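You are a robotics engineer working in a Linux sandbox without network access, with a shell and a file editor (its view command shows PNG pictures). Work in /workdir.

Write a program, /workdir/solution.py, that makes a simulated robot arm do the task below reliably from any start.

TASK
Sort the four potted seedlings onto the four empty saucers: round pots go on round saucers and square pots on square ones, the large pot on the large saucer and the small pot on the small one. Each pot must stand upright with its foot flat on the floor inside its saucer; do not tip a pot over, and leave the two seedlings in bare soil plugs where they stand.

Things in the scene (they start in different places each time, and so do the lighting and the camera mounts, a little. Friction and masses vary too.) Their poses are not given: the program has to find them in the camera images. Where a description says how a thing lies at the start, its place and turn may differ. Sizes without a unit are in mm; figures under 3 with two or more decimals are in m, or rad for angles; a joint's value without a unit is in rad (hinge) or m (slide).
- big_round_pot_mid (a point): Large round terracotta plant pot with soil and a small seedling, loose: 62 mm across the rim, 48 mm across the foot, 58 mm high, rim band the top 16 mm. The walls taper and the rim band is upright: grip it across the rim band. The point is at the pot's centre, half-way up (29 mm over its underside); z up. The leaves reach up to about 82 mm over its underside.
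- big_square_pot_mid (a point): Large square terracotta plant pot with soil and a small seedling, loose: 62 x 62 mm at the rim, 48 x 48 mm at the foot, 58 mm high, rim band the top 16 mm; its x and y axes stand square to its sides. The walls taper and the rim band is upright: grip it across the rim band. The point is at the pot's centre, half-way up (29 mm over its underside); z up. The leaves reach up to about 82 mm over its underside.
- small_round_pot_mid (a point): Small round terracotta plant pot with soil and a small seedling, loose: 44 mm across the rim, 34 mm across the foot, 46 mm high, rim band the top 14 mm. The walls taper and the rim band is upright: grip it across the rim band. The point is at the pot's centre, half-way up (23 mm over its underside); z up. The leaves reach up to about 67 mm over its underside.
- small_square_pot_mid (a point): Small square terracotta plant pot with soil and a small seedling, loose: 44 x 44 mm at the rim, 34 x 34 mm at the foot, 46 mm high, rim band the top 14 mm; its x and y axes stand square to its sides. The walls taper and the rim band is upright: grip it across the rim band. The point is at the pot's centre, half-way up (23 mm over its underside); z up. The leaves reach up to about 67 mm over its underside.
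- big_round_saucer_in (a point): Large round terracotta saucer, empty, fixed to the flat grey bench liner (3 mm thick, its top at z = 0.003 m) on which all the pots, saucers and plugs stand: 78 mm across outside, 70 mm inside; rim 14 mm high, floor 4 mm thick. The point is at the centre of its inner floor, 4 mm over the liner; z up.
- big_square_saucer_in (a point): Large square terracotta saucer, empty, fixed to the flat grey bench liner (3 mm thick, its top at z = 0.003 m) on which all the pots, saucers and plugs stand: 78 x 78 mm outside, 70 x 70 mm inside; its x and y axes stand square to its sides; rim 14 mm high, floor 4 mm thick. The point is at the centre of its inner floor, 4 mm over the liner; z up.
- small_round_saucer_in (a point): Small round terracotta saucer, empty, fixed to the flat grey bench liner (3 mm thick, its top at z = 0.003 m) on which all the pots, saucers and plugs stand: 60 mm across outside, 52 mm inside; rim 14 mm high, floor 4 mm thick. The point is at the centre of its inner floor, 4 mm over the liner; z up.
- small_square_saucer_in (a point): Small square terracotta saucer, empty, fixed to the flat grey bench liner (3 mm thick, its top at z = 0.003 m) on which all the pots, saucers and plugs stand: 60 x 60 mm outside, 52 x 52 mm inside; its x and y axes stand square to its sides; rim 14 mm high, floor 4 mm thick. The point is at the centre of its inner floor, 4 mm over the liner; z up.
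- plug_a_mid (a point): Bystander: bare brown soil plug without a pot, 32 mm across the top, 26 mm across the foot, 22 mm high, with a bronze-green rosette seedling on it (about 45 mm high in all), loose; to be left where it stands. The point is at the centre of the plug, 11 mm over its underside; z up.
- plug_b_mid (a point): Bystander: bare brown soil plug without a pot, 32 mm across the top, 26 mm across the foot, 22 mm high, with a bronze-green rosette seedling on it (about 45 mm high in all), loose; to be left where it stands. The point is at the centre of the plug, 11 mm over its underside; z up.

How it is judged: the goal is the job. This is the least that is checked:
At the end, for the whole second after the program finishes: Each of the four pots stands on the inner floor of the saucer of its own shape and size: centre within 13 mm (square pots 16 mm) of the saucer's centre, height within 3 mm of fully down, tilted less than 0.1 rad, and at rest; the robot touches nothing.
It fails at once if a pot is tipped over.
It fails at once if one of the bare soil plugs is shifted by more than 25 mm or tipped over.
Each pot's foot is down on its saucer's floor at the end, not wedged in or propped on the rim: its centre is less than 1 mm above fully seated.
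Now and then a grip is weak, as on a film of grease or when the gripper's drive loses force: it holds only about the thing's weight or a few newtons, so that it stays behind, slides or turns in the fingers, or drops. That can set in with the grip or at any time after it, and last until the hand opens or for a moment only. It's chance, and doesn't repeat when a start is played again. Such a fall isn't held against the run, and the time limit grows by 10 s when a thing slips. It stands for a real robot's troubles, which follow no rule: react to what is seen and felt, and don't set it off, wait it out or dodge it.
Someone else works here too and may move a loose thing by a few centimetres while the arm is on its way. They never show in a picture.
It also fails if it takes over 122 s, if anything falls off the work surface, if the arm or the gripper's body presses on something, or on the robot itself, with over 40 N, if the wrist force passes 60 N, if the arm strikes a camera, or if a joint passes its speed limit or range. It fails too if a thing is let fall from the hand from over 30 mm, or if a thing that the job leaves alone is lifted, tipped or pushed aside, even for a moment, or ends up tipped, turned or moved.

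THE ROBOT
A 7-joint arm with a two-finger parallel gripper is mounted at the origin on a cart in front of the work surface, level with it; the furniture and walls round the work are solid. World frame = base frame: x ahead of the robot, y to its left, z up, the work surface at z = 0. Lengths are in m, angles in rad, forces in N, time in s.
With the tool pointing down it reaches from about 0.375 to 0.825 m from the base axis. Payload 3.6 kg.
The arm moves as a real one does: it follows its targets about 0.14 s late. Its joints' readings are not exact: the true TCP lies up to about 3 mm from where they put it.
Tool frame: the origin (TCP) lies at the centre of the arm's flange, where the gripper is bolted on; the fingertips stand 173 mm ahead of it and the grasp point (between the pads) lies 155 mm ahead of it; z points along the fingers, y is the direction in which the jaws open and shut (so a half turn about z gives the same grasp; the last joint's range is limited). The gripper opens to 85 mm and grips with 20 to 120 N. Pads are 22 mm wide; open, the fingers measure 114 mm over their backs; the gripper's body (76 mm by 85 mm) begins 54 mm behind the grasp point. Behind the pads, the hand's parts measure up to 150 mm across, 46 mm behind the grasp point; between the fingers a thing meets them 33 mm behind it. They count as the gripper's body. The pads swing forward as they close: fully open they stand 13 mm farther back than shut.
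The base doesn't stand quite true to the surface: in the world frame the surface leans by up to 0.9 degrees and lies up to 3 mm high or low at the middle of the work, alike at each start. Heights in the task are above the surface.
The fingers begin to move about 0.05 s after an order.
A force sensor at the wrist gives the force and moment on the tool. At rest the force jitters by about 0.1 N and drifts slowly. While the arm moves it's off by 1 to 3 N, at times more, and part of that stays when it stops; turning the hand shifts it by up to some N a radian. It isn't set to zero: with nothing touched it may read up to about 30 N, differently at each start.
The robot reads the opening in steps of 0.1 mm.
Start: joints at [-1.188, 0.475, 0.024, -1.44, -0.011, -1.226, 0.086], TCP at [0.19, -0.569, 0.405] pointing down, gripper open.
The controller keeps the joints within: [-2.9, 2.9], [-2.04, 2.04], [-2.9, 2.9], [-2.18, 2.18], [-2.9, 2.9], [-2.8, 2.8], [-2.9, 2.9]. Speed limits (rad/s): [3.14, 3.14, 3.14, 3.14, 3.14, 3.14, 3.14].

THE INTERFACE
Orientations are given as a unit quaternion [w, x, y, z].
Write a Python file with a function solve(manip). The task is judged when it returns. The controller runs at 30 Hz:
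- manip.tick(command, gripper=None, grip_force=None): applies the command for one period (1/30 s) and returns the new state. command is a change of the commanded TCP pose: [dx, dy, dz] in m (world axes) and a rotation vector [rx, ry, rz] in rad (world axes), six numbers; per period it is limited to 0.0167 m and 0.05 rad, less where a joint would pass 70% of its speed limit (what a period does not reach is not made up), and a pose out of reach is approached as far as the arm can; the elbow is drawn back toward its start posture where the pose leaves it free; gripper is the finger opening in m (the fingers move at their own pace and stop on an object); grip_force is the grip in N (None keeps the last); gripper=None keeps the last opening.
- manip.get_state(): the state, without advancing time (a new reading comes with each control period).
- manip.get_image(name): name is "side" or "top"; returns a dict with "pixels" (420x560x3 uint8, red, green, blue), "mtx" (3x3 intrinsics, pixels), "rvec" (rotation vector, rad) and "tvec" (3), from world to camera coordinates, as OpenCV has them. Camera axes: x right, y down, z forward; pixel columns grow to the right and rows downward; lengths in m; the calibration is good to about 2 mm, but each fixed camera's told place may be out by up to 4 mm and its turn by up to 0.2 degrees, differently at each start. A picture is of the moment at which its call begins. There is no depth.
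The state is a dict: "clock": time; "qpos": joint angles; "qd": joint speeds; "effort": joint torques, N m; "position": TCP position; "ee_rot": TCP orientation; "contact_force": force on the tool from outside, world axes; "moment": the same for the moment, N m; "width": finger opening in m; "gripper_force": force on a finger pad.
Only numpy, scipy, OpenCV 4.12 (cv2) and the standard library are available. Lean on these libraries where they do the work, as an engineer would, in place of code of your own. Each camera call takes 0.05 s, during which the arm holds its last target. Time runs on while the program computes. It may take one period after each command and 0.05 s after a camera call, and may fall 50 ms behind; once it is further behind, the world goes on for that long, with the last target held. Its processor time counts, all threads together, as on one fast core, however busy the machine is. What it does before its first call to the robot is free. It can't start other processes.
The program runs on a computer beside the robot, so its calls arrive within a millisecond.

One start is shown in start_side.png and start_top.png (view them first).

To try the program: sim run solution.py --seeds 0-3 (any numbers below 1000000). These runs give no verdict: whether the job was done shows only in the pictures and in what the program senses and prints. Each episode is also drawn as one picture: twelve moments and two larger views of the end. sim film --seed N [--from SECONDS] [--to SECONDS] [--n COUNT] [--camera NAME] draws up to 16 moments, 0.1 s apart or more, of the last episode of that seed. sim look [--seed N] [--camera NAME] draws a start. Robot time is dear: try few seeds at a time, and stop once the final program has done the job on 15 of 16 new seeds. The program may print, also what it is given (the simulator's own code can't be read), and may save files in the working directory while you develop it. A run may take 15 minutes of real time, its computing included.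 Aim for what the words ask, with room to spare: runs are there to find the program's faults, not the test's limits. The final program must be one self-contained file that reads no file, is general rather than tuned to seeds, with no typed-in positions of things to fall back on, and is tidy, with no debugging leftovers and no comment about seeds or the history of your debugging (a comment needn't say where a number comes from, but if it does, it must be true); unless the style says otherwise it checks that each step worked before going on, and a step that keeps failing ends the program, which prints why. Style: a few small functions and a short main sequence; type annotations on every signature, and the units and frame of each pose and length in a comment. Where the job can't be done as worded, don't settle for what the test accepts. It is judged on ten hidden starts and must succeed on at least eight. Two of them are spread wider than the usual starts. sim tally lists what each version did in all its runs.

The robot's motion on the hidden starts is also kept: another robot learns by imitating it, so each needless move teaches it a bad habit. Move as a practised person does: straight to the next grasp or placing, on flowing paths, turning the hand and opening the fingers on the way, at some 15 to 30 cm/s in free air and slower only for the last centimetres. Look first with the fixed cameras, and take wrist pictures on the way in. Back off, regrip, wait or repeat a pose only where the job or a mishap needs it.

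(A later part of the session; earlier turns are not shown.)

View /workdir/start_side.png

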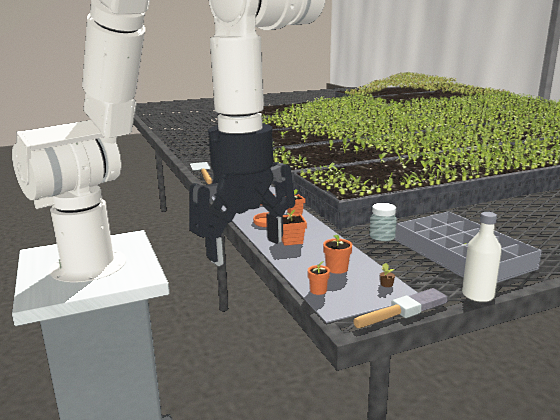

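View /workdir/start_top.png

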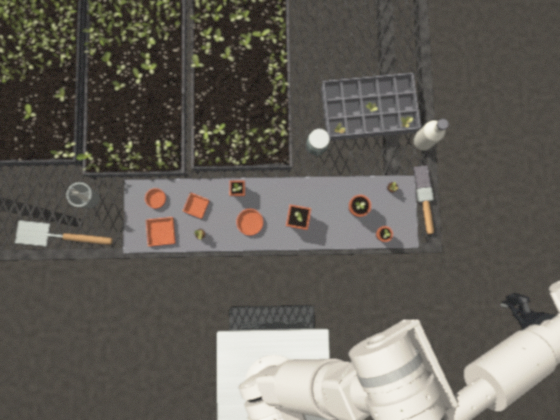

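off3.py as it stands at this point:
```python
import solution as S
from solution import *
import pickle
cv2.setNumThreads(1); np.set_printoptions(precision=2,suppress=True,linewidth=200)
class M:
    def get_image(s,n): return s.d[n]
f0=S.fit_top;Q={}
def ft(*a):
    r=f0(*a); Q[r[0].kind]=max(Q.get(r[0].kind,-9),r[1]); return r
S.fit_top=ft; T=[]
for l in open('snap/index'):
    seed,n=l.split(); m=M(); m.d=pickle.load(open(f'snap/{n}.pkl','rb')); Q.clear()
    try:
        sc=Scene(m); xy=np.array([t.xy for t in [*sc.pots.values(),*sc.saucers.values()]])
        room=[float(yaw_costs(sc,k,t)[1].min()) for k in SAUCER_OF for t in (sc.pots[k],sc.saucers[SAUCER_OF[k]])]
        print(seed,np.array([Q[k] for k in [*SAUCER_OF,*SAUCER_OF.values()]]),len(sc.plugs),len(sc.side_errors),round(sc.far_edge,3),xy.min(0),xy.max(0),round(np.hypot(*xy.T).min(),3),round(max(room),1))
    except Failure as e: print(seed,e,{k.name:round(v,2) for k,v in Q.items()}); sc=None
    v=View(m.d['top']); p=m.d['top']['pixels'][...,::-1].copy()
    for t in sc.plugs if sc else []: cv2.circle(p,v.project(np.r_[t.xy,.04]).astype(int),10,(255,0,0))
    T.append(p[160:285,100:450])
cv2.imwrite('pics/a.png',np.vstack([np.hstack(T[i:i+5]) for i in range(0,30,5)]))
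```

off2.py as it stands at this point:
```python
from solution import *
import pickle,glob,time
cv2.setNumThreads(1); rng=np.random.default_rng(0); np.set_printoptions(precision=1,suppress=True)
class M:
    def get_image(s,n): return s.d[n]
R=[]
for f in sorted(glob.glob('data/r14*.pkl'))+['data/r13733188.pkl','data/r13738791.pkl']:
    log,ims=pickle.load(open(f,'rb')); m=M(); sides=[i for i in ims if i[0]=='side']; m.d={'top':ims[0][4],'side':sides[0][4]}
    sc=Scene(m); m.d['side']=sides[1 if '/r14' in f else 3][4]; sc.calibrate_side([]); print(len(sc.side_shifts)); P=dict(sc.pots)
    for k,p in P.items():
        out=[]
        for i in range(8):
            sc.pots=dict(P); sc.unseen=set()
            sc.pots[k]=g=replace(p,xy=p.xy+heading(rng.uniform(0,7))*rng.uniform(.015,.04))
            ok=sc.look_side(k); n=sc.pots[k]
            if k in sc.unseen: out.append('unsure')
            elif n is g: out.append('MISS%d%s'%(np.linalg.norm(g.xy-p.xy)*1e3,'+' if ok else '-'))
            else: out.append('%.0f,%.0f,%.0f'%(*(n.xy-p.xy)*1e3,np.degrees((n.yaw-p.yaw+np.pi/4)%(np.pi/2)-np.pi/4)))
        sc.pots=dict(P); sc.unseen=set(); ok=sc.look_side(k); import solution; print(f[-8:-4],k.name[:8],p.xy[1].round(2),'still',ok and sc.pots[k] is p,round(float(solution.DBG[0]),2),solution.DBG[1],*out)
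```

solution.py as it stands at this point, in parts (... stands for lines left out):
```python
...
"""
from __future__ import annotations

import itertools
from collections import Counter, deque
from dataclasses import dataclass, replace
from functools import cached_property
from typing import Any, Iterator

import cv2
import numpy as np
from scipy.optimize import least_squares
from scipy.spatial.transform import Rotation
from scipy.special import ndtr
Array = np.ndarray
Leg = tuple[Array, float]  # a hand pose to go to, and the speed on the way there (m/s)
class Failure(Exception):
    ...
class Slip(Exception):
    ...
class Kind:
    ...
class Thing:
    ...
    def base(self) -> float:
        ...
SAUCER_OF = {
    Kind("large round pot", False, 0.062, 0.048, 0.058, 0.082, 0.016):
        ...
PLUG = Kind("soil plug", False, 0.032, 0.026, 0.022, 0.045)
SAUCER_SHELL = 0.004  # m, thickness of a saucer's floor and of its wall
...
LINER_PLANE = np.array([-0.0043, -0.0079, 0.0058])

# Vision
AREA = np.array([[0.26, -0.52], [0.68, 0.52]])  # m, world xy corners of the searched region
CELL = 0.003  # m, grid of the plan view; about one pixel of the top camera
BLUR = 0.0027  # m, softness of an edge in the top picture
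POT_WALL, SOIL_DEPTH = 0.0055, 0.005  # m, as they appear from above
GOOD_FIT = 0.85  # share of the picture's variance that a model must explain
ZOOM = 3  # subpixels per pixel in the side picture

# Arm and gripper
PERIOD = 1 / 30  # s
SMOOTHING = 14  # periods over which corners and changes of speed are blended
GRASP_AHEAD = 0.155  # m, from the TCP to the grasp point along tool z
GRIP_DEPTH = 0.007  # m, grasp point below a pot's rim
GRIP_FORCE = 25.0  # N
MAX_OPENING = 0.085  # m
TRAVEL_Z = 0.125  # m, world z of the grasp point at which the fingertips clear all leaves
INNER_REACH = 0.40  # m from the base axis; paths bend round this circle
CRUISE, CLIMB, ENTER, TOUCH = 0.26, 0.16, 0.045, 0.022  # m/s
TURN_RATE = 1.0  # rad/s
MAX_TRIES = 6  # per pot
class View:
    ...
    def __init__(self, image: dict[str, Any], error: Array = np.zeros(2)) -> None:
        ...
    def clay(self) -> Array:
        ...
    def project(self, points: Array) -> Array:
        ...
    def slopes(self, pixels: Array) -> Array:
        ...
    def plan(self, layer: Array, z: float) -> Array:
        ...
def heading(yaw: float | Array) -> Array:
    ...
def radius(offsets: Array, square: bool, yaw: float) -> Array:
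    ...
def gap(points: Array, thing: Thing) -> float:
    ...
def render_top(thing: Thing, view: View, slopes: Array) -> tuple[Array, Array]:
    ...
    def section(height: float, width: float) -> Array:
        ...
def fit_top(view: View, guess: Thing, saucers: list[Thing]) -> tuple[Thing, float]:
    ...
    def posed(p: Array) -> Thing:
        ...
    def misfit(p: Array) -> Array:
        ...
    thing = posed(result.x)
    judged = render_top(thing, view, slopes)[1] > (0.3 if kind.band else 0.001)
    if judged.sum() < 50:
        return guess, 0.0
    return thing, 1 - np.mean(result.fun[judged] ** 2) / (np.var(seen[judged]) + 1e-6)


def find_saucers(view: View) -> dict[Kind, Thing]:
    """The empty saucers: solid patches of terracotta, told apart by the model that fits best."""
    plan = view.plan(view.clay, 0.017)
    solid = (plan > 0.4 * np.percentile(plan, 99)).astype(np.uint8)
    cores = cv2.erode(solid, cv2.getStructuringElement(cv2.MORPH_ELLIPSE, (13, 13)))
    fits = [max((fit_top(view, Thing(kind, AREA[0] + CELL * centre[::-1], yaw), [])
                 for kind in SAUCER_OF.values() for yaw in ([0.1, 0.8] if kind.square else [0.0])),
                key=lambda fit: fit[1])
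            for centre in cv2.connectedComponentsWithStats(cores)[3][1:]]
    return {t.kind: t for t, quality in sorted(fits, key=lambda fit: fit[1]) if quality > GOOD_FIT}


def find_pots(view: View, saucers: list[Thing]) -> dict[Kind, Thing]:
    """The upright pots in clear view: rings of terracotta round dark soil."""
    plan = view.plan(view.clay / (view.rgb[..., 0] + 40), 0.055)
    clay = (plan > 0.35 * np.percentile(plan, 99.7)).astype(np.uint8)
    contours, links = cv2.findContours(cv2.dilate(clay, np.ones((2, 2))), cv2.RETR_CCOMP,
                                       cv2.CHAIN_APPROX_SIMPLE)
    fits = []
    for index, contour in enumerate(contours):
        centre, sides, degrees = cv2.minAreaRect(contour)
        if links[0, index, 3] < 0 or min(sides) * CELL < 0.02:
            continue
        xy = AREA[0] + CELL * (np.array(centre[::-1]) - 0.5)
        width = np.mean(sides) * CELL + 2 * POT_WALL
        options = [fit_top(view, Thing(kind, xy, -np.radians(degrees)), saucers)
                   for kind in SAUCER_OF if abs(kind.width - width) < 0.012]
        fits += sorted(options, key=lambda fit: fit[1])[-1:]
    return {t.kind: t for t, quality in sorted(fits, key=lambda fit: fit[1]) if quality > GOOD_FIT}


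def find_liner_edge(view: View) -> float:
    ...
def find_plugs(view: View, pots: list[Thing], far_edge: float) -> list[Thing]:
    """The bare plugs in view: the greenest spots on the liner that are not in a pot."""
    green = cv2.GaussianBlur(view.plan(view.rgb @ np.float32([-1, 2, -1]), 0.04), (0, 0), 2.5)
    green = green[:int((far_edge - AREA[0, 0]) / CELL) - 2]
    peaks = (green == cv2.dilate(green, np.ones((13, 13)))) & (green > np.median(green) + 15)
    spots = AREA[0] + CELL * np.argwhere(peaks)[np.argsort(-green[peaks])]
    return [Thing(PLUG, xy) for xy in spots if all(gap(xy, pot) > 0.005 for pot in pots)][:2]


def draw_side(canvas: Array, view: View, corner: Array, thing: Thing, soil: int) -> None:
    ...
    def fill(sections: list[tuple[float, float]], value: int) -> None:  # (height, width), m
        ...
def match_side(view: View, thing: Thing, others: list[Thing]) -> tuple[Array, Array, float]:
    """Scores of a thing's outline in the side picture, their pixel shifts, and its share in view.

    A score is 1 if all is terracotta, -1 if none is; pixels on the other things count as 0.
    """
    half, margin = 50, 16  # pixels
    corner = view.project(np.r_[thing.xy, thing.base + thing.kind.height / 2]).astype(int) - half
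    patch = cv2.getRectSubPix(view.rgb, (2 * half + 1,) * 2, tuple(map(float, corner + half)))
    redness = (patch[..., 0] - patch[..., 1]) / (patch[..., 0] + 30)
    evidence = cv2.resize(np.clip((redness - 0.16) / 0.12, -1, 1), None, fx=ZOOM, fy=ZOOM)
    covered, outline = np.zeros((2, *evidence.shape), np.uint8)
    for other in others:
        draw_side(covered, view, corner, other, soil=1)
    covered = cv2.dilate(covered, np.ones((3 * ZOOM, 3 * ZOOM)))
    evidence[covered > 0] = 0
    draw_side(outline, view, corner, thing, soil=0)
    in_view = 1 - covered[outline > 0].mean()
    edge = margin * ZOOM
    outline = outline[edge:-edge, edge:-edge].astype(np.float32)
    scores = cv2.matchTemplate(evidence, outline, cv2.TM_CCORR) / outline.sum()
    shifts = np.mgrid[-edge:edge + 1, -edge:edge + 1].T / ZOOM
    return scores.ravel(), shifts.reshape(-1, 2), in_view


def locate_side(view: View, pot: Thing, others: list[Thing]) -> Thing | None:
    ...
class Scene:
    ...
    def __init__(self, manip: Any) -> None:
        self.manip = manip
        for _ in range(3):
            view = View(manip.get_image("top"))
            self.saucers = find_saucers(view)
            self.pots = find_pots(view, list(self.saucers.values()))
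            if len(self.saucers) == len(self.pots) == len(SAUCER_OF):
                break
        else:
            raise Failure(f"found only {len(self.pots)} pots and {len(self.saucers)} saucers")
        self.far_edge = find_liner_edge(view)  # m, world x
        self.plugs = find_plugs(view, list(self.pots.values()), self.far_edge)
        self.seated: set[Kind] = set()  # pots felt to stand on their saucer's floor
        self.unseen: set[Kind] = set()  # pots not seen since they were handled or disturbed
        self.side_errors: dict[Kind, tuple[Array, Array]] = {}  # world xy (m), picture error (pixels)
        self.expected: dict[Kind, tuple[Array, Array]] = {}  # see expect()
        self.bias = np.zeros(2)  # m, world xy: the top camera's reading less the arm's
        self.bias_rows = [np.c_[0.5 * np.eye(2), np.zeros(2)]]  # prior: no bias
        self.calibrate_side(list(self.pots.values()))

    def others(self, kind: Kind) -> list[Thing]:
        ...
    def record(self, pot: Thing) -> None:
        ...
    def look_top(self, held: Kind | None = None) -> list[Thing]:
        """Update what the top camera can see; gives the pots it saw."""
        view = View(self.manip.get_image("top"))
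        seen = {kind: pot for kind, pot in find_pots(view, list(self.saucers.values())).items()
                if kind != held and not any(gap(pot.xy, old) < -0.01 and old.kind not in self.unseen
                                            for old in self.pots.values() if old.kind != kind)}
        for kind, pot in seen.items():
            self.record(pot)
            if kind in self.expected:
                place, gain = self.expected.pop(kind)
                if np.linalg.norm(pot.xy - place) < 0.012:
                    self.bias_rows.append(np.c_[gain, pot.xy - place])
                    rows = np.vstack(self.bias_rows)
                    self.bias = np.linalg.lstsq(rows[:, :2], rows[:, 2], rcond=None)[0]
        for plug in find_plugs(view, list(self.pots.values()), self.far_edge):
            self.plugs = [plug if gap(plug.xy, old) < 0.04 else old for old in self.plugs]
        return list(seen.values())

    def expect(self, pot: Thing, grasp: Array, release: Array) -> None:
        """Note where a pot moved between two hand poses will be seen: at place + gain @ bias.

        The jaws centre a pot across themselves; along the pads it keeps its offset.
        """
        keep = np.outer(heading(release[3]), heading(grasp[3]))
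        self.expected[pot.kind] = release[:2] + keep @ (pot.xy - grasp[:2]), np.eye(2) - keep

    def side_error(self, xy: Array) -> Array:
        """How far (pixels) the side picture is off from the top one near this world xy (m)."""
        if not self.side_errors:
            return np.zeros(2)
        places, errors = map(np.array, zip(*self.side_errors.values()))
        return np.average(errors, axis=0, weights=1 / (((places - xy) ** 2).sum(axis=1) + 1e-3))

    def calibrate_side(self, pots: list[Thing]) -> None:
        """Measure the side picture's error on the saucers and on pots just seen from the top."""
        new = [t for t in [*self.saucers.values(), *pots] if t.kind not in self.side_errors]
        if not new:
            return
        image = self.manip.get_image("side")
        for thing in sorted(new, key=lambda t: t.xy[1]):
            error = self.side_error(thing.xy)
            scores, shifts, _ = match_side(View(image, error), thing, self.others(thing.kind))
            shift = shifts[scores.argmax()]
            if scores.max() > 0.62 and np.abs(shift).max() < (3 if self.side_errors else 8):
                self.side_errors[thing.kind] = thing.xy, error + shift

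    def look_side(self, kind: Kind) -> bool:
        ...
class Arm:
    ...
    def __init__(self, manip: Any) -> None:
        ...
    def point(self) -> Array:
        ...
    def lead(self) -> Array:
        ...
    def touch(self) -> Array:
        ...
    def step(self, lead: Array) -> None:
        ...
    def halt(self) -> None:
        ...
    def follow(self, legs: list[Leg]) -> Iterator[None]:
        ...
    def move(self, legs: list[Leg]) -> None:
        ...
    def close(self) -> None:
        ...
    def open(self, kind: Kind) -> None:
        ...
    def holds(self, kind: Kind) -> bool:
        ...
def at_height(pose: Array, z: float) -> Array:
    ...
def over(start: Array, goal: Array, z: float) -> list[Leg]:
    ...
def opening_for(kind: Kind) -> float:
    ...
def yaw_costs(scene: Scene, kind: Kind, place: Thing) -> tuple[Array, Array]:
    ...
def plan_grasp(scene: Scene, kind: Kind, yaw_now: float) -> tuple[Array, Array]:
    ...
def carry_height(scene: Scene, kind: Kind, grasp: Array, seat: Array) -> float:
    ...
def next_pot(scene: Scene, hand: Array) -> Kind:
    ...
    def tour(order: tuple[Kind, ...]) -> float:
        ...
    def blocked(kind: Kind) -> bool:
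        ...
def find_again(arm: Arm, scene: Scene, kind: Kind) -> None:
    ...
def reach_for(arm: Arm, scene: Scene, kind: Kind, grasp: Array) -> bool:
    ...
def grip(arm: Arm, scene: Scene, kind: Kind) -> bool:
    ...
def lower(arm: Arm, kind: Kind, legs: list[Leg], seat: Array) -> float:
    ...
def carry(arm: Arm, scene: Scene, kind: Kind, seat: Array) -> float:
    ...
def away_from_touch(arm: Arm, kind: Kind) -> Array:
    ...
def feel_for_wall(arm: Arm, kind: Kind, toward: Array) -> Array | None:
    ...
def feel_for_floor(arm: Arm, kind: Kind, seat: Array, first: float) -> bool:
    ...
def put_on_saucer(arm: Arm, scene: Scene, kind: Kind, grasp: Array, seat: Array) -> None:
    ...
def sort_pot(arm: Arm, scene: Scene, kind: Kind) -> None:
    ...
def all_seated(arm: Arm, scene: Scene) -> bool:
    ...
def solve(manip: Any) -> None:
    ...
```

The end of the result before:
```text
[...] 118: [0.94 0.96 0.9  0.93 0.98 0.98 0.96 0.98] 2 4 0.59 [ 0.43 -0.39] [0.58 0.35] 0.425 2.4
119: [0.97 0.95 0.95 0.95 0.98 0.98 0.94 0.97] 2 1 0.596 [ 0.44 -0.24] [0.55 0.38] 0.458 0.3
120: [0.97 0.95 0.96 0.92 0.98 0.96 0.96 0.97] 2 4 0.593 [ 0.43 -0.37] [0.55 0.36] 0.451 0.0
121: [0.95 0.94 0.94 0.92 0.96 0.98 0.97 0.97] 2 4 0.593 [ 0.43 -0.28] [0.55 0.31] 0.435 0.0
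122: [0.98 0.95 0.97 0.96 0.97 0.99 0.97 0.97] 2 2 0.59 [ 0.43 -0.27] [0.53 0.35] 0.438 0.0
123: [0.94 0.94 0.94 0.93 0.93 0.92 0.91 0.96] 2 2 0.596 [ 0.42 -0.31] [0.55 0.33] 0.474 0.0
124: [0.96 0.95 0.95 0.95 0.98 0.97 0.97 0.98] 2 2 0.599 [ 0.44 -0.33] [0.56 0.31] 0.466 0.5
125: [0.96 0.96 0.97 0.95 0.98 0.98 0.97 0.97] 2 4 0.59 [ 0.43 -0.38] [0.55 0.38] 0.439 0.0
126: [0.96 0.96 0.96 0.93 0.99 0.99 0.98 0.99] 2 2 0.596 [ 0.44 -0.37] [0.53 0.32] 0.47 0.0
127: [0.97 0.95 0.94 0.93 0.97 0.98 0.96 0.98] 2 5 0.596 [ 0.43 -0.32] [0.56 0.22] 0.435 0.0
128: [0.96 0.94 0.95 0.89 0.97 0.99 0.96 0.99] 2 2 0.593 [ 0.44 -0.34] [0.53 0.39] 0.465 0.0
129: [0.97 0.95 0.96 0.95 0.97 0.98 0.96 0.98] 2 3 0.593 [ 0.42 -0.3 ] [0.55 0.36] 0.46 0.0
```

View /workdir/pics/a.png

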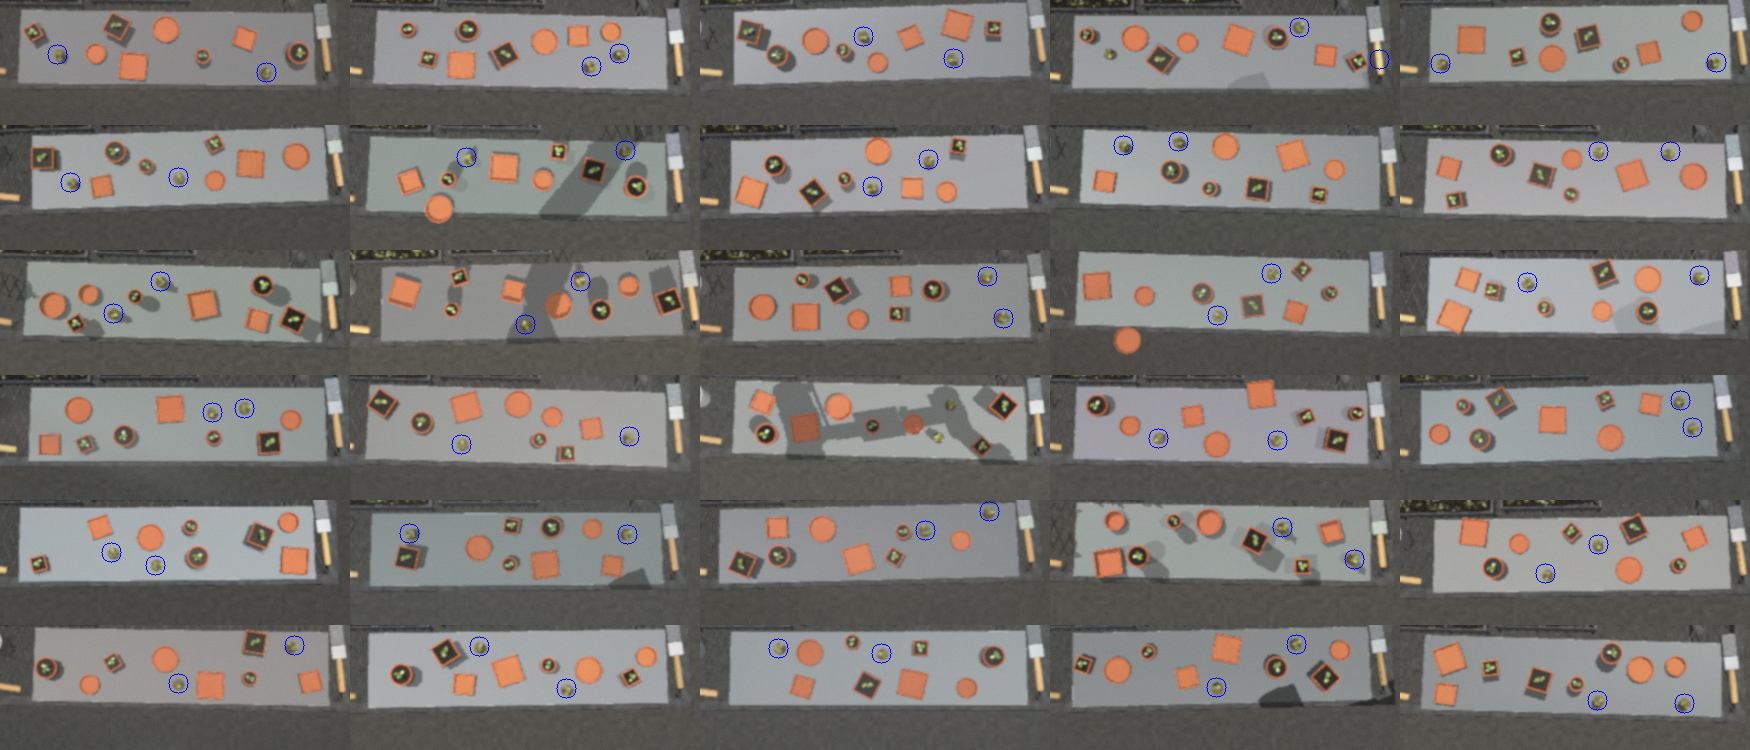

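```bash
cd /workdir; cat > v6.py <<'E'
from solution import *
import pickle
I=dict(l.split() for l in open('snap/index'))
d=pickle.load(open(f"snap/{I['117:']}.pkl",'rb')); v=View(d['top'])
plan = v.plan(v.clay / (v.rgb[..., 0] + 40), 0.055)
clay = (plan > 0.35 * np.percentile(plan, 99.7)).astype(np.uint8)
g=lambda a:np.dstack([np.clip(a,0,255).astype(np.uint8)]*3)
top=cv2.resize(np.vstack([v.plan(v.rgb,.055)[30:120,:,::-1].astype(np.uint8),g(plan*600)[30:120],g(clay*255)[30:120]]),(1500,1050),interpolation=cv2.INTER_NEAREST)
L=[]
for s in ['101:','103:','109:']:
    d=pickle.load(open(f"snap/{I[s]}.pkl",'rb')); p=d['side']['pixels'][170:320,200:450].astype(np.float32)
    L.append(cv2.resize(np.vstack([p[...,::-1].astype(np.uint8),g(500*(p[...,0]-p[...,1])/(p[...,0]+30))]),None,fx=2,fy=2))
    v=View(d['top']); sa=list(find_saucers(v).values()); A=sa+list(find_pots(v,sa).values())
    for t in A:
        sc,sh,iv=match_side(View(d['side']),t,[o for o in A if o is not t]); print(s,t.kind.name,t.xy.round(2),round(sc.max(),2),sh[sc.argmax()].round(1),round(iv,2))
cv2.imwrite('pics/a.png',np.vstack([top,np.hstack(L)]))
E
python3 v6.py
```

View /workdir/pics/a.png

```text
101: small round saucer [ 0.55 -0.26] 0.54 [-0.3  0. ] 1.0
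101: small square saucer [ 0.53 -0.17] 0.59 [-0.7  0.3] 0.98
101: large square saucer [0.44 0.17] 0.39 [-0.3  0.3] 0.7
101: large round saucer [ 0.51 -0.07] 0.53 [-0.3  0.3] 0.98
101: small round pot [0.54 0.33] 0.0 [15.3 11.3] 1.0
101: large square pot [0.47 0.05] -0.2 [  5.7 -13.7] 0.63
101: small square pot [0.45 0.27] -0.05 [16. 16.] 0.88
101: large round pot [0.54 0.15] 0.0 [-9.  11.3] 0.45
103: large round saucer [0.53 0.26] 0.0 [-11.   2.] 0.39
103: small square saucer [ 0.48 -0.3 ] 0.28 [-1.  0.] 0.47
103: small round saucer [0.51 0.11] 0.0 [-15.3 -15. ] 1.0
103: large square saucer [ 0.52 -0.04] 0.35 [-1.3 -0.7] 0.67
103: small square pot [ 0.46 -0.38] 0.5 [-2.3 -1. ] 0.71
103: small round pot [0.53 0.39] 0.0 [-1.3 14.7] 0.82
103: large round pot [ 0.52 -0.15] 0.58 [-2.3 -1. ] 0.75
103: large square pot [0.46 0.18] 0.25 [-1.3 -1. ] 0.64
109: large round saucer [ 0.5  -0.34] 0.54 [-0.3 -2.7] 1.0
109: small square saucer [0.51 0.36] -0.2 [16. 10.] 1.0
109: small round saucer [0.54 0.01] 0.58 [ 0.3 -1.7] 1.0
109: large square saucer [ 0.5  -0.17] 0.58 [ 0.3 -1.7] 1.0
109: small square pot [0.41 0.33] -0.54 [16.  -1.3] 1.0
109: large square pot [0.49 0.09] -0.06 [  3.3 -13.7] 0.42
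109: small round pot [0.43 0.01] 0.09 [ 1.  -1.7] 0.67
109: large round pot [0.54 0.21] 0.0 [-6.  12.7] 0.4
```

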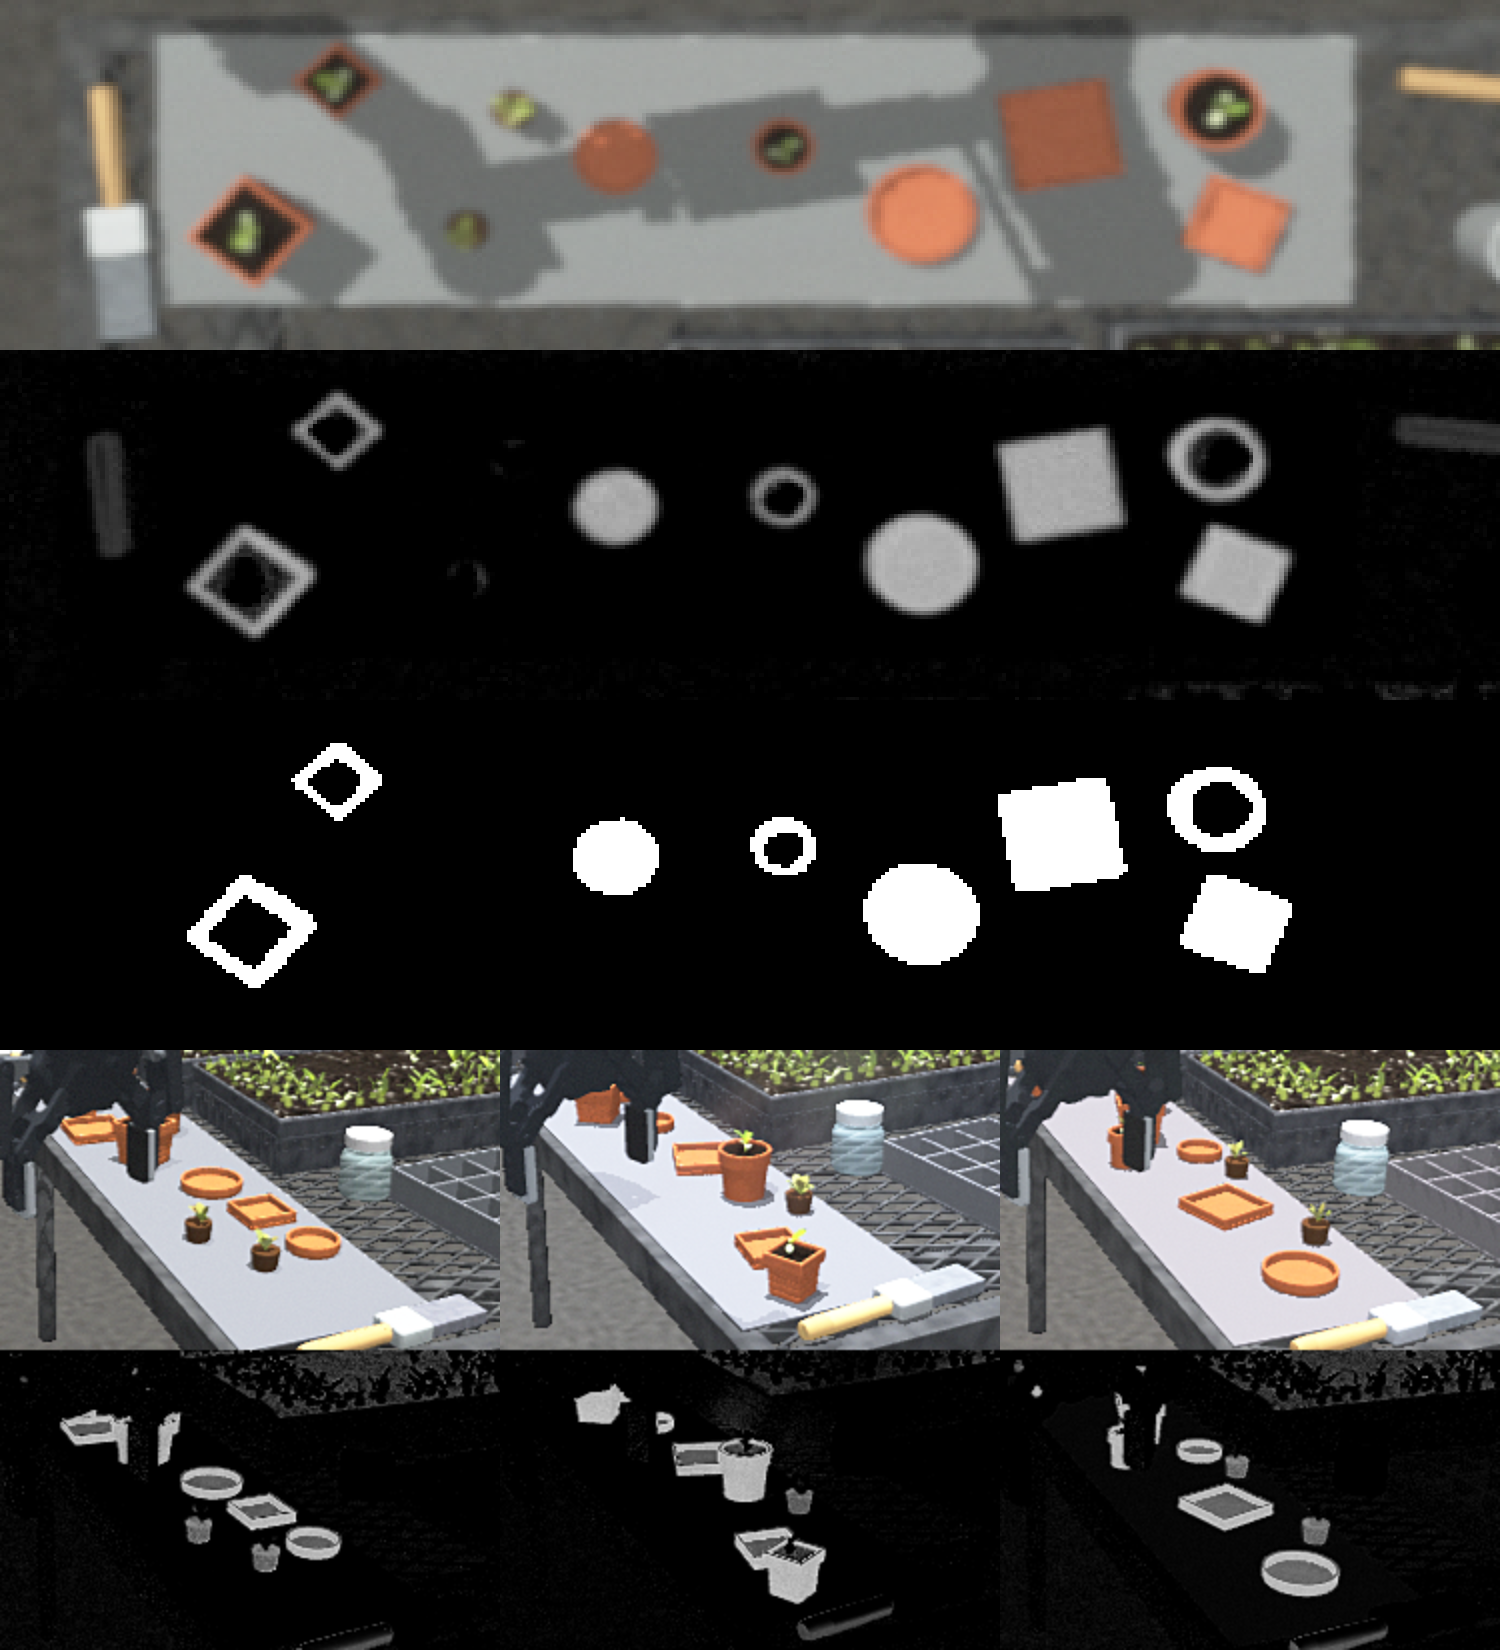

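```bash
cd /workdir; python3 - <<'E'
s=open('/workdir/solution.py').read()
def rep(a,b):
    global s
    assert s.count(a)==1,(a,s.count(a)); s=s.replace(a,b)
rep('''        width = np.mean(sides) * CELL + 2 * POT_WALL
        options = [fit_top(view, Thing(kind, xy, -np.radians(degrees)), saucers)
                   for kind in SAUCER_OF if abs(kind.width - width) < 0.012]
        fits += sorted(options, key=lambda fit: fit[1])[-1:]
    return {t.kind: t for t, quality in sorted(fits, key=lambda fit: fit[1]) if quality > GOOD_FIT}
''','''        hole = np.mean(sides) * CELL  # m; it shows some 20 mm narrower than the pot
        fits.append([fit_top(view, Thing(kind, xy, -np.radians(degrees)), saucers)
                     for kind in SAUCER_OF if abs(kind.width - 0.02 - hole) < 0.015])
    return best_fits(fits, quality)
''')
rep('''def find_pots(view: View, saucers: list[Thing]) ->''','''def find_pots(view: View, saucers: list[Thing], quality: float) ->''')
rep('''    fits = [max((fit_top(view, Thing(kind, AREA[0] + CELL * centre[::-1], yaw), [])
                 for kind in SAUCER_OF.values() for yaw in ([0.1, 0.8] if kind.square else [0.0])),
                key=lambda fit: fit[1])
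            for centre in cv2.connectedComponentsWithStats(cores)[3][1:]]
    return {t.kind: t for t, quality in sorted(fits, key=lambda fit: fit[1]) if quality > GOOD_FIT}
''','''    fits = [[fit_top(view, Thing(kind, AREA[0] + CELL * centre[::-1], yaw), [])
             for kind in SAUCER_OF.values() for yaw in ([0.1, 0.8] if kind.square else [0.0])]
            for centre in cv2.connectedComponentsWithStats(cores)[3][1:]]
    return best_fits(fits, FAIR_FIT)
''')
rep('''def find_saucers(''','''def best_fits(fits: list[list[tuple[Thing, float]]], quality: float) -> dict[Kind, Thing]:
    """From the models fitted at each spot, the best thing of each kind, if it is good enough."""
    winners = [max(spot, key=itemgetter(1)) for spot in fits if spot]
    return {thing.kind: thing for thing, fit in sorted(winners, key=itemgetter(1)) if fit > quality}


def find_saucers(''')
rep("from typing import","from operator import itemgetter\nfrom typing import")
rep('''GOOD_FIT = 0.85  # share of the picture's variance that a model must explain
''','''# Share of the picture's variance that a model must explain, with and without the arm over the bench.
GOOD_FIT, FAIR_FIT = 0.84, 0.7
''')
rep("self.pots = find_pots(view, list(self.saucers.values()))","self.pots = find_pots(view, list(self.saucers.values()), FAIR_FIT)")
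rep('''        seen = {kind: pot for kind, pot in find_pots(view, list(self.saucers.values())).items()
                if kind != held and not any(gap(pot.xy, old) < -0.01 and old.kind not in self.unseen
                                            for old in self.pots.values() if old.kind != kind)}
        for kind, pot in seen.items():
            self.record(pot)
            if kind in self.expected:
                place, gain = self.expected.pop(kind)
                if np.linalg.norm(pot.xy - place) < 0.012:
                    self.bias_rows.append(np.c_[gain, pot.xy - place])
                    rows = np.vstack(self.bias_rows)
                    self.bias = np.linalg.lstsq(rows[:, :2], rows[:, 2], rcond=None)[0]
''','''        seen = []
        for kind, pot in find_pots(view, list(self.saucers.values()), GOOD_FIT).items():
            mistaken = any(gap(pot.xy, other) < -0.01 for other in self.pots.values()
                           if other.kind != kind)
            if kind != held and not mistaken:
                self.record(pot)
                self.learn_bias(pot)
                seen.append(pot)
''')
rep("        return list(seen.values())\n","        return seen\n")
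rep('''    def side_error(''','''    def learn_bias(self, pot: Thing) -> None:
        """Improve the top camera's bias from the first sighting of a pot that was put down."""
        if pot.kind in self.expected:
            place, gain = self.expected.pop(pot.kind)
            if np.linalg.norm(pot.xy - place) < 0.012:
                self.bias_rows.append(np.c_[gain, pot.xy - place])
                rows = np.vstack(self.bias_rows)
                self.bias = np.linalg.lstsq(rows[:, :2], rows[:, 2], rcond=None)[0]

    def side_error(''')
rep("(plan > 0.35 * np.percentile(plan, 99.7))","(plan > TH * np.percentile(plan, 99.7))")
rep('''    green = cv2.GaussianBlur(view.plan(view.rgb @ np.float32([-1, 2, -1]), 0.04), (0, 0), 2.5)
''','''    green = view.rgb @ np.float32([-1, 2, -1]) * (view.rgb[..., 0] < view.rgb[..., 1] + 12)
    green = cv2.GaussianBlur(view.plan(green, 0.04), (0, 0), 2.5)
''')
rep('''    redness = (patch[..., 0] - patch[..., 1]) / (patch[..., 0] + 30)
    evidence = cv2.resize(np.clip((redness - 0.16) / 0.12, -1, 1), None, fx=ZOOM, fy=ZOOM)
''','''    red, green, blue = cv2.split(patch)
    redness = np.minimum(((red - blue) / (red + 30) - 0.26) / 0.18, (red - green - 10) / 15)
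    evidence = cv2.resize(np.clip(redness, -1, 1), None, fx=ZOOM, fy=ZOOM)
''')
rep('''            scores, shifts, _ = match_side(View(image, error), thing, self.others(thing.kind))
            shift = shifts[scores.argmax()]
            if scores.max() > 0.62 and np.abs''','''            scores, shifts, in_view = match_side(View(image, error), thing, self.others(thing.kind))
            shift = shifts[scores.argmax()]
            clear = scores.max() > max(0.75 * in_view, 0.55)
            if clear and np.abs''')
rep("ZOOM = 3","TH=0.3\nZOOM = 3")
open('/workdir/solution.py','w').write(s)
E
OMP_NUM_THREADS=1 python3 off3.py | cut -c1-62; cat > off4.py <<'E'
import solution as S
from solution import *
import pickle,glob,time
cv2.setNumThreads(1)
D=[]
for f in sorted(glob.glob('data/r1[45]*.pkl'))[:24]:
    log,ims=pickle.load(open(f,'rb')); T=[i[4] for i in ims if i[0]=='top']; sa=list(find_saucers(View(T[0])).values()); D+=[(t,sa) for t in T]
for l in open('snap/index'):
    t=pickle.load(open(f'snap/{l.split()[1]}.pkl','rb'))['top']; D.append((t,list(find_saucers(View(t)).values())))
for S.TH in (.2,.25,.3,.35,.42):
    t0=time.time(); n=[len(find_pots(View(t),sa,GOOD_FIT)) for t,sa in D]; print(S.TH,sum(n),sum(n[-30:]),(time.time()-t0)/len(D))
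E
OMP_NUM_THREADS=1 python3 off4.py;  OMP_NUM_THREADS=1 python3 - <<'E' | cut -c1-90 | head -80
s=open('/workdir/off2.py').read().replace("side_shifts","side_errors").replace("round(float(solution.DBG[0]),2),solution.DBG[1],","").replace("range(8)","range(5)")
exec(s)
E
```

View /workdir/pics/a.png

```text
100: [0.97 0.95 0.97 0.93 0.97 0.98 0.96 0.97] 2 2 0.593 [ 0.4
101: [0.96 0.96 0.91 0.96 0.99 0.99 0.97 0.98] 2 4 0.596 [ 0.4
102: [0.98 0.93 0.95 0.95 0.95 0.98 0.97 0.97] 2 2 0.599 [ 0.4
103: [0.96 0.96 0.9  0.87 0.97 0.98 0.98 0.97] 2 1 0.593 [ 0.4
104: [0.95 0.95 0.96 0.94 0.97 0.97 0.95 0.97] 2 2 0.59 [ 0.42
105: [0.97 0.94 0.96 0.94 0.94 0.96 0.97 0.97] 2 3 0.596 [ 0.4
106: [0.96 0.89 0.93 0.91 0.96 0.98 0.99 0.98] 2 2 0.59 [ 0.39
107: [0.94 0.96 0.96 0.95 0.98 0.97 0.99 0.98] 2 2 0.596 [ 0.4
108: [0.97 0.96 0.95 0.94 0.97 0.99 0.98 0.96] 2 3 0.593 [ 0.4
109: [0.97 0.97 0.97 0.95 0.96 0.98 0.98 0.96] 2 2 0.59 [ 0.41
110: [0.93 0.93 0.91 0.9  0.88 0.95 0.91 0.96] 2 3 0.587 [ 0.4
111: [0.96 0.95 0.92 0.94 0.88 0.96 0.95 0.96] 2 2 0.593 [ 0.4
112: [0.95 0.95 0.94 0.94 0.95 0.97 0.97 0.97] 2 1 0.596 [ 0.4
113: [0.97 0.93 0.91 0.93 0.96 0.95 0.95 0.96] 2 2 0.599 [ 0.3
114: [0.96 0.94 0.96 0.94 0.99 0.98 0.99 0.98] 2 3 0.587 [ 0.4
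115: [0.95 0.92 0.93 0.93 0.94 0.97 0.95 0.93] 2 2 0.593 [ 0.4
116: [0.96 0.9  0.97 0.9  0.98 0.98 0.98 0.97] 2 3 0.593 [ 0.4
117: [0.95 0.94 0.93 0.92 0.99 0.99 0.97 0.99] 2 1 0.59 [ 0.41
118: [0.95 0.96 0.9  0.93 0.98 0.98 0.96 0.98] 2 3 0.59 [ 0.43
119: [0.97 0.95 0.95 0.95 0.98 0.98 0.94 0.97] 2 1 0.596 [ 0.4
120: [0.97 0.95 0.96 0.92 0.98 0.96 0.96 0.97] 2 3 0.593 [ 0.4
121: [0.95 0.94 0.94 0.92 0.96 0.98 0.97 0.97] 2 3 0.593 [ 0.4
122: [0.98 0.95 0.97 0.96 0.97 0.99 0.97 0.97] 2 3 0.59 [ 0.43
123: [0.94 0.94 0.94 0.93 0.93 0.92 0.91 0.96] 2 3 0.596 [ 0.4
124: [0.96 0.95 0.95 0.95 0.98 0.97 0.97 0.98] 2 4 0.599 [ 0.4
125: [0.96 0.96 0.97 0.95 0.98 0.98 0.97 0.97] 2 4 0.59 [ 0.43
126: [0.96 0.96 0.96 0.93 0.99 0.99 0.98 0.99] 2 4 0.596 [ 0.4
127: [0.97 0.95 0.94 0.93 0.97 0.98 0.96 0.98] 2 3 0.596 [ 0.4
128: [0.96 0.94 0.95 0.89 0.97 0.99 0.96 0.99] 2 2 0.593 [ 0.4
129: [0.97 0.95 0.96 0.95 0.97 0.98 0.96 0.98] 2 3 0.593 [ 0.4
0.2 680 117 0.05062463084856669
0.25 700 117 0.04565480649471283
0.3 706 120 0.04481456478436788
0.35 707 120 0.04415710171063741
0.42 705 120 0.045829865336418155
3
2753 small sq 0.14 still True unsure unsure unsure unsure unsure
2753 large ro 0.34 still False unsure unsure unsure unsure MISS25-
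2753 large sq 0.06 still True 1,1,0 1,1,0 1,2,0 1,1,0 1,1,0
2753 small ro 0.22 still True unsure unsure unsure unsure unsure
4
6579 small ro -0.26 still True -0,0,0 -0,0,0 -0,1,0 -0,0,0 -0,0,0
6579 small sq 0.2 still True -0,2,0 -0,2,0 -0,2,0 0,1,0 0,2,0
6579 large ro -0.36 still True -0,-1,0 -0,-1,0 0,-1,0 -0,-1,0 -0,-1,0
6579 large sq -0.04 still True 1,4,0 1,3,0 1,3,0 1,4,0 1,3,0
4
6952 large sq 0.35 still True -2,3,0 -1,3,0 -1,4,0 -1,4,0 -2,3,0
6952 small sq -0.1 still True 0,2,0 1,2,0 0,2,0 1,2,0 1,1,0
6952 large ro 0.22 still True -0,4,0 -1,4,0 -1,3,0 -1,3,0 -0,4,0
6952 small ro 0.09 still True -1,3,0 -1,3,0 -1,3,0 -1,3,0 -1,3,0
6
5650 small sq -0.39 still True 0,1,0 0,1,0 0,1,0 0,1,0 0,1,0
5650 small ro -0.26 still False unsure unsure unsure unsure unsure
5650 large ro 0.1 still True -2,-8,0 -2,-7,0 -2,-7,0 -2,-7,0 -2,-8,0
5650 large sq 0.38 still True -0,-2,0 -0,-2,0 -0,-2,0 0,-2,0 -0,-3,0
3
3748 large sq 0.34 still True 1,-3,0 1,-2,0 1,-2,0 1,-3,0 1,-3,0
3748 small sq -0.23 still True 1,3,0 0,3,0 -0,2,0 0,2,0 0,3,0
3748 small ro 0.25 still True 0,-0,0 0,-1,0 0,-1,0 1,-0,0 0,-1,0
3748 large ro 0.23 still True -1,1,0 -1,1,0 -1,1,0 -1,1,0 -1,2,0
3
5277 small ro 0.38 still True 2,-1,0 2,-0,0 2,-1,0 2,-1,0 2,-1,0
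5277 small sq -0.09 still True -1,3,0 -1,2,0 -1,3,0 -1,2,0 -1,2,0
5277 large ro -0.37 still True -1,-1,0 -1,-1,0 -0,-0,0 -1,-1,0 -1,-1,0
5277 large sq 0.11 still True -1,-5,0 -1,-4,0 -1,-4,0 -1,-4,0 -1,-5,0
5
3460 small sq -0.35 still True -1,-0,0 -0,-0,0 -1,-0,0 -0,-0,0 -1,-0,0
3460 small ro -0.24 still True -0,0,0 -0,1,0 -1,-0,0 -1,0,0 -1,-0,0
3460 large sq 0.04 still True -2,2,0 -2,3,0 -2,3,0 -2,3,0 -2,3,0
3460 large ro 0.15 still True 0,-2,0 0,-2,0 0,-2,0 0,-1,0 0,-2,0
2
3294 large sq 0.38 still True -3,-4,0 -3,-5,0 -3,-4,0 -3,-5,0 MISS17+
3294 small sq -0.12 still True -1,-1,0 -1,-0,0 -1,-1,0 -1,0,0 -2,-1,0
3294 large ro -0.23 still True -0,-0,0 -0,-0,0 -0,-1,0 -0,-0,0 -0,-0,0
3294 small ro -0.01 still True 1,-0,0 0,-1,0 -0,-2,0 0,-1,0 1,0,0
3
3309 large sq -0.3 still True -1,0,0 -0,0,0 -0,-0,0 -0,0,0 -1,-0,0
3309 large ro -0.14 still True -2,-0,0 -2,-0,0 -2,-0,0 -2,-0,0 -2,0,0
3309 small sq 0.07 still True 0,2,0 -0,1,0 -0,1,0 0,1,0 -0,1,0
3309 small ro 0.06 still False unsure unsure unsure unsure unsure
2
9862 large ro -0.3 still False -21,-11,0 MISS21+ -20,-11,0 -20,-12,0 -20,-11,0
9862 small ro 0.16 still True 1,7,0 1,7,0 1,8,0 1,7,0 1,7,0
9862 large sq -0.13 still True 1,-1,0 1,-1,0 1,-0,0 1,-1,0 1,-0,0
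9862 small sq -0.03 still True unsure unsure unsure unsure unsure
5
7017 small sq 0.2 still True unsure unsure unsure unsure unsure
7017 large sq 0.22 still True -1,-1,0 -1,-1,0 -1,-1,0 -1,-1,0 -1,-2,0
7017 large ro 0.29 still True unsure unsure unsure unsure unsure
7017 small ro -0.26 still True 0,1,0 0,1,0 0,1,0 -0,0,0 0,1,0
6
4434 small sq -0.33 still True -0,-1,0 -0,-1,0 -0,-1,0 -0,-1,0 -0,-1,0
4434 small ro -0.19 still True -0,0,0 -0,0,0 -0,-0,0 -1,-0,0 -1,0,0
4434 large ro 0.14 still True unsure unsure unsure unsure unsure
4434 large sq 0.03 still True -1,4,0 -2,4,0 -1,5,0 -2,5,0 -1,4,0
3
6080 small sq -0.24 still True 0,1,0 0,1,0 0,1,0 0,1,0 0,1,0
6080 large sq 0.28 still True 3,-1,0 2,-1,0 2,-2,0 2,-2,0 2,-2,0
6080 small ro -0.06 still True -0,1,0 0,1,0 -0,1,0 -0,1,0 -0,1,0
6080 large ro 0.2 still True -1,-2,0 -1,-1,0 -1,-1,0 -1,-1,0 -2,-2,0
4
0617 large sq 0.06 still True 1,-2,0 1,-2,0 1,-2,0 1,-2,0 1,-3,0
0617 small ro -0.04 still True -0,-1,0 -0,-1,0 -0,-1,0 -0,-1,0 -0,-1,0
0617 small sq -0.1 still True 0,-0,0 1,-0,0 0,-0,0 1,-2,0 1,0,0
0617 large ro 0.28 still True -3,-2,0 -3,-1,0 -3,-2,0 -2,-1,0 -3,-2,0
2
0735 large sq 0.38 still True -4,-5,0 -3,-4,0 -3,-4,0 -3,-5,0 -3,-4,0
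0735 small sq -0.12 still True -1,-0,0 -1,0,0 -1,-0,0 -1,-0,0 -1,-0,0
0735 large ro -0.23 still True -0,-0,0 -0,-1,0 -0,-0,0 -0,-0,0 -0,-0,0
0735 small ro -0.01 still True 1,-0,0 1,-1,0 -0,-2,0 0,-1,0 0,-1,0
5
3497 small sq -0.35 still True -1,-0,0 -1,-1,0 -1,-0,0 -0,-0,0 -1,-1,0
3497 small ro -0.24 still True -1,0,0 -0,0,0 -1,-1,0 -1,-0,0 -0,1,0
3497 large sq 0.04 still True -2,3,0 -2,4,0 -2,4,0 -2,2,0 -2,3,0
3497 large ro 0.15 still True 0,-1,0 -0,-2,0 -0,-2,0 0,-2,0 0,-2,0
```

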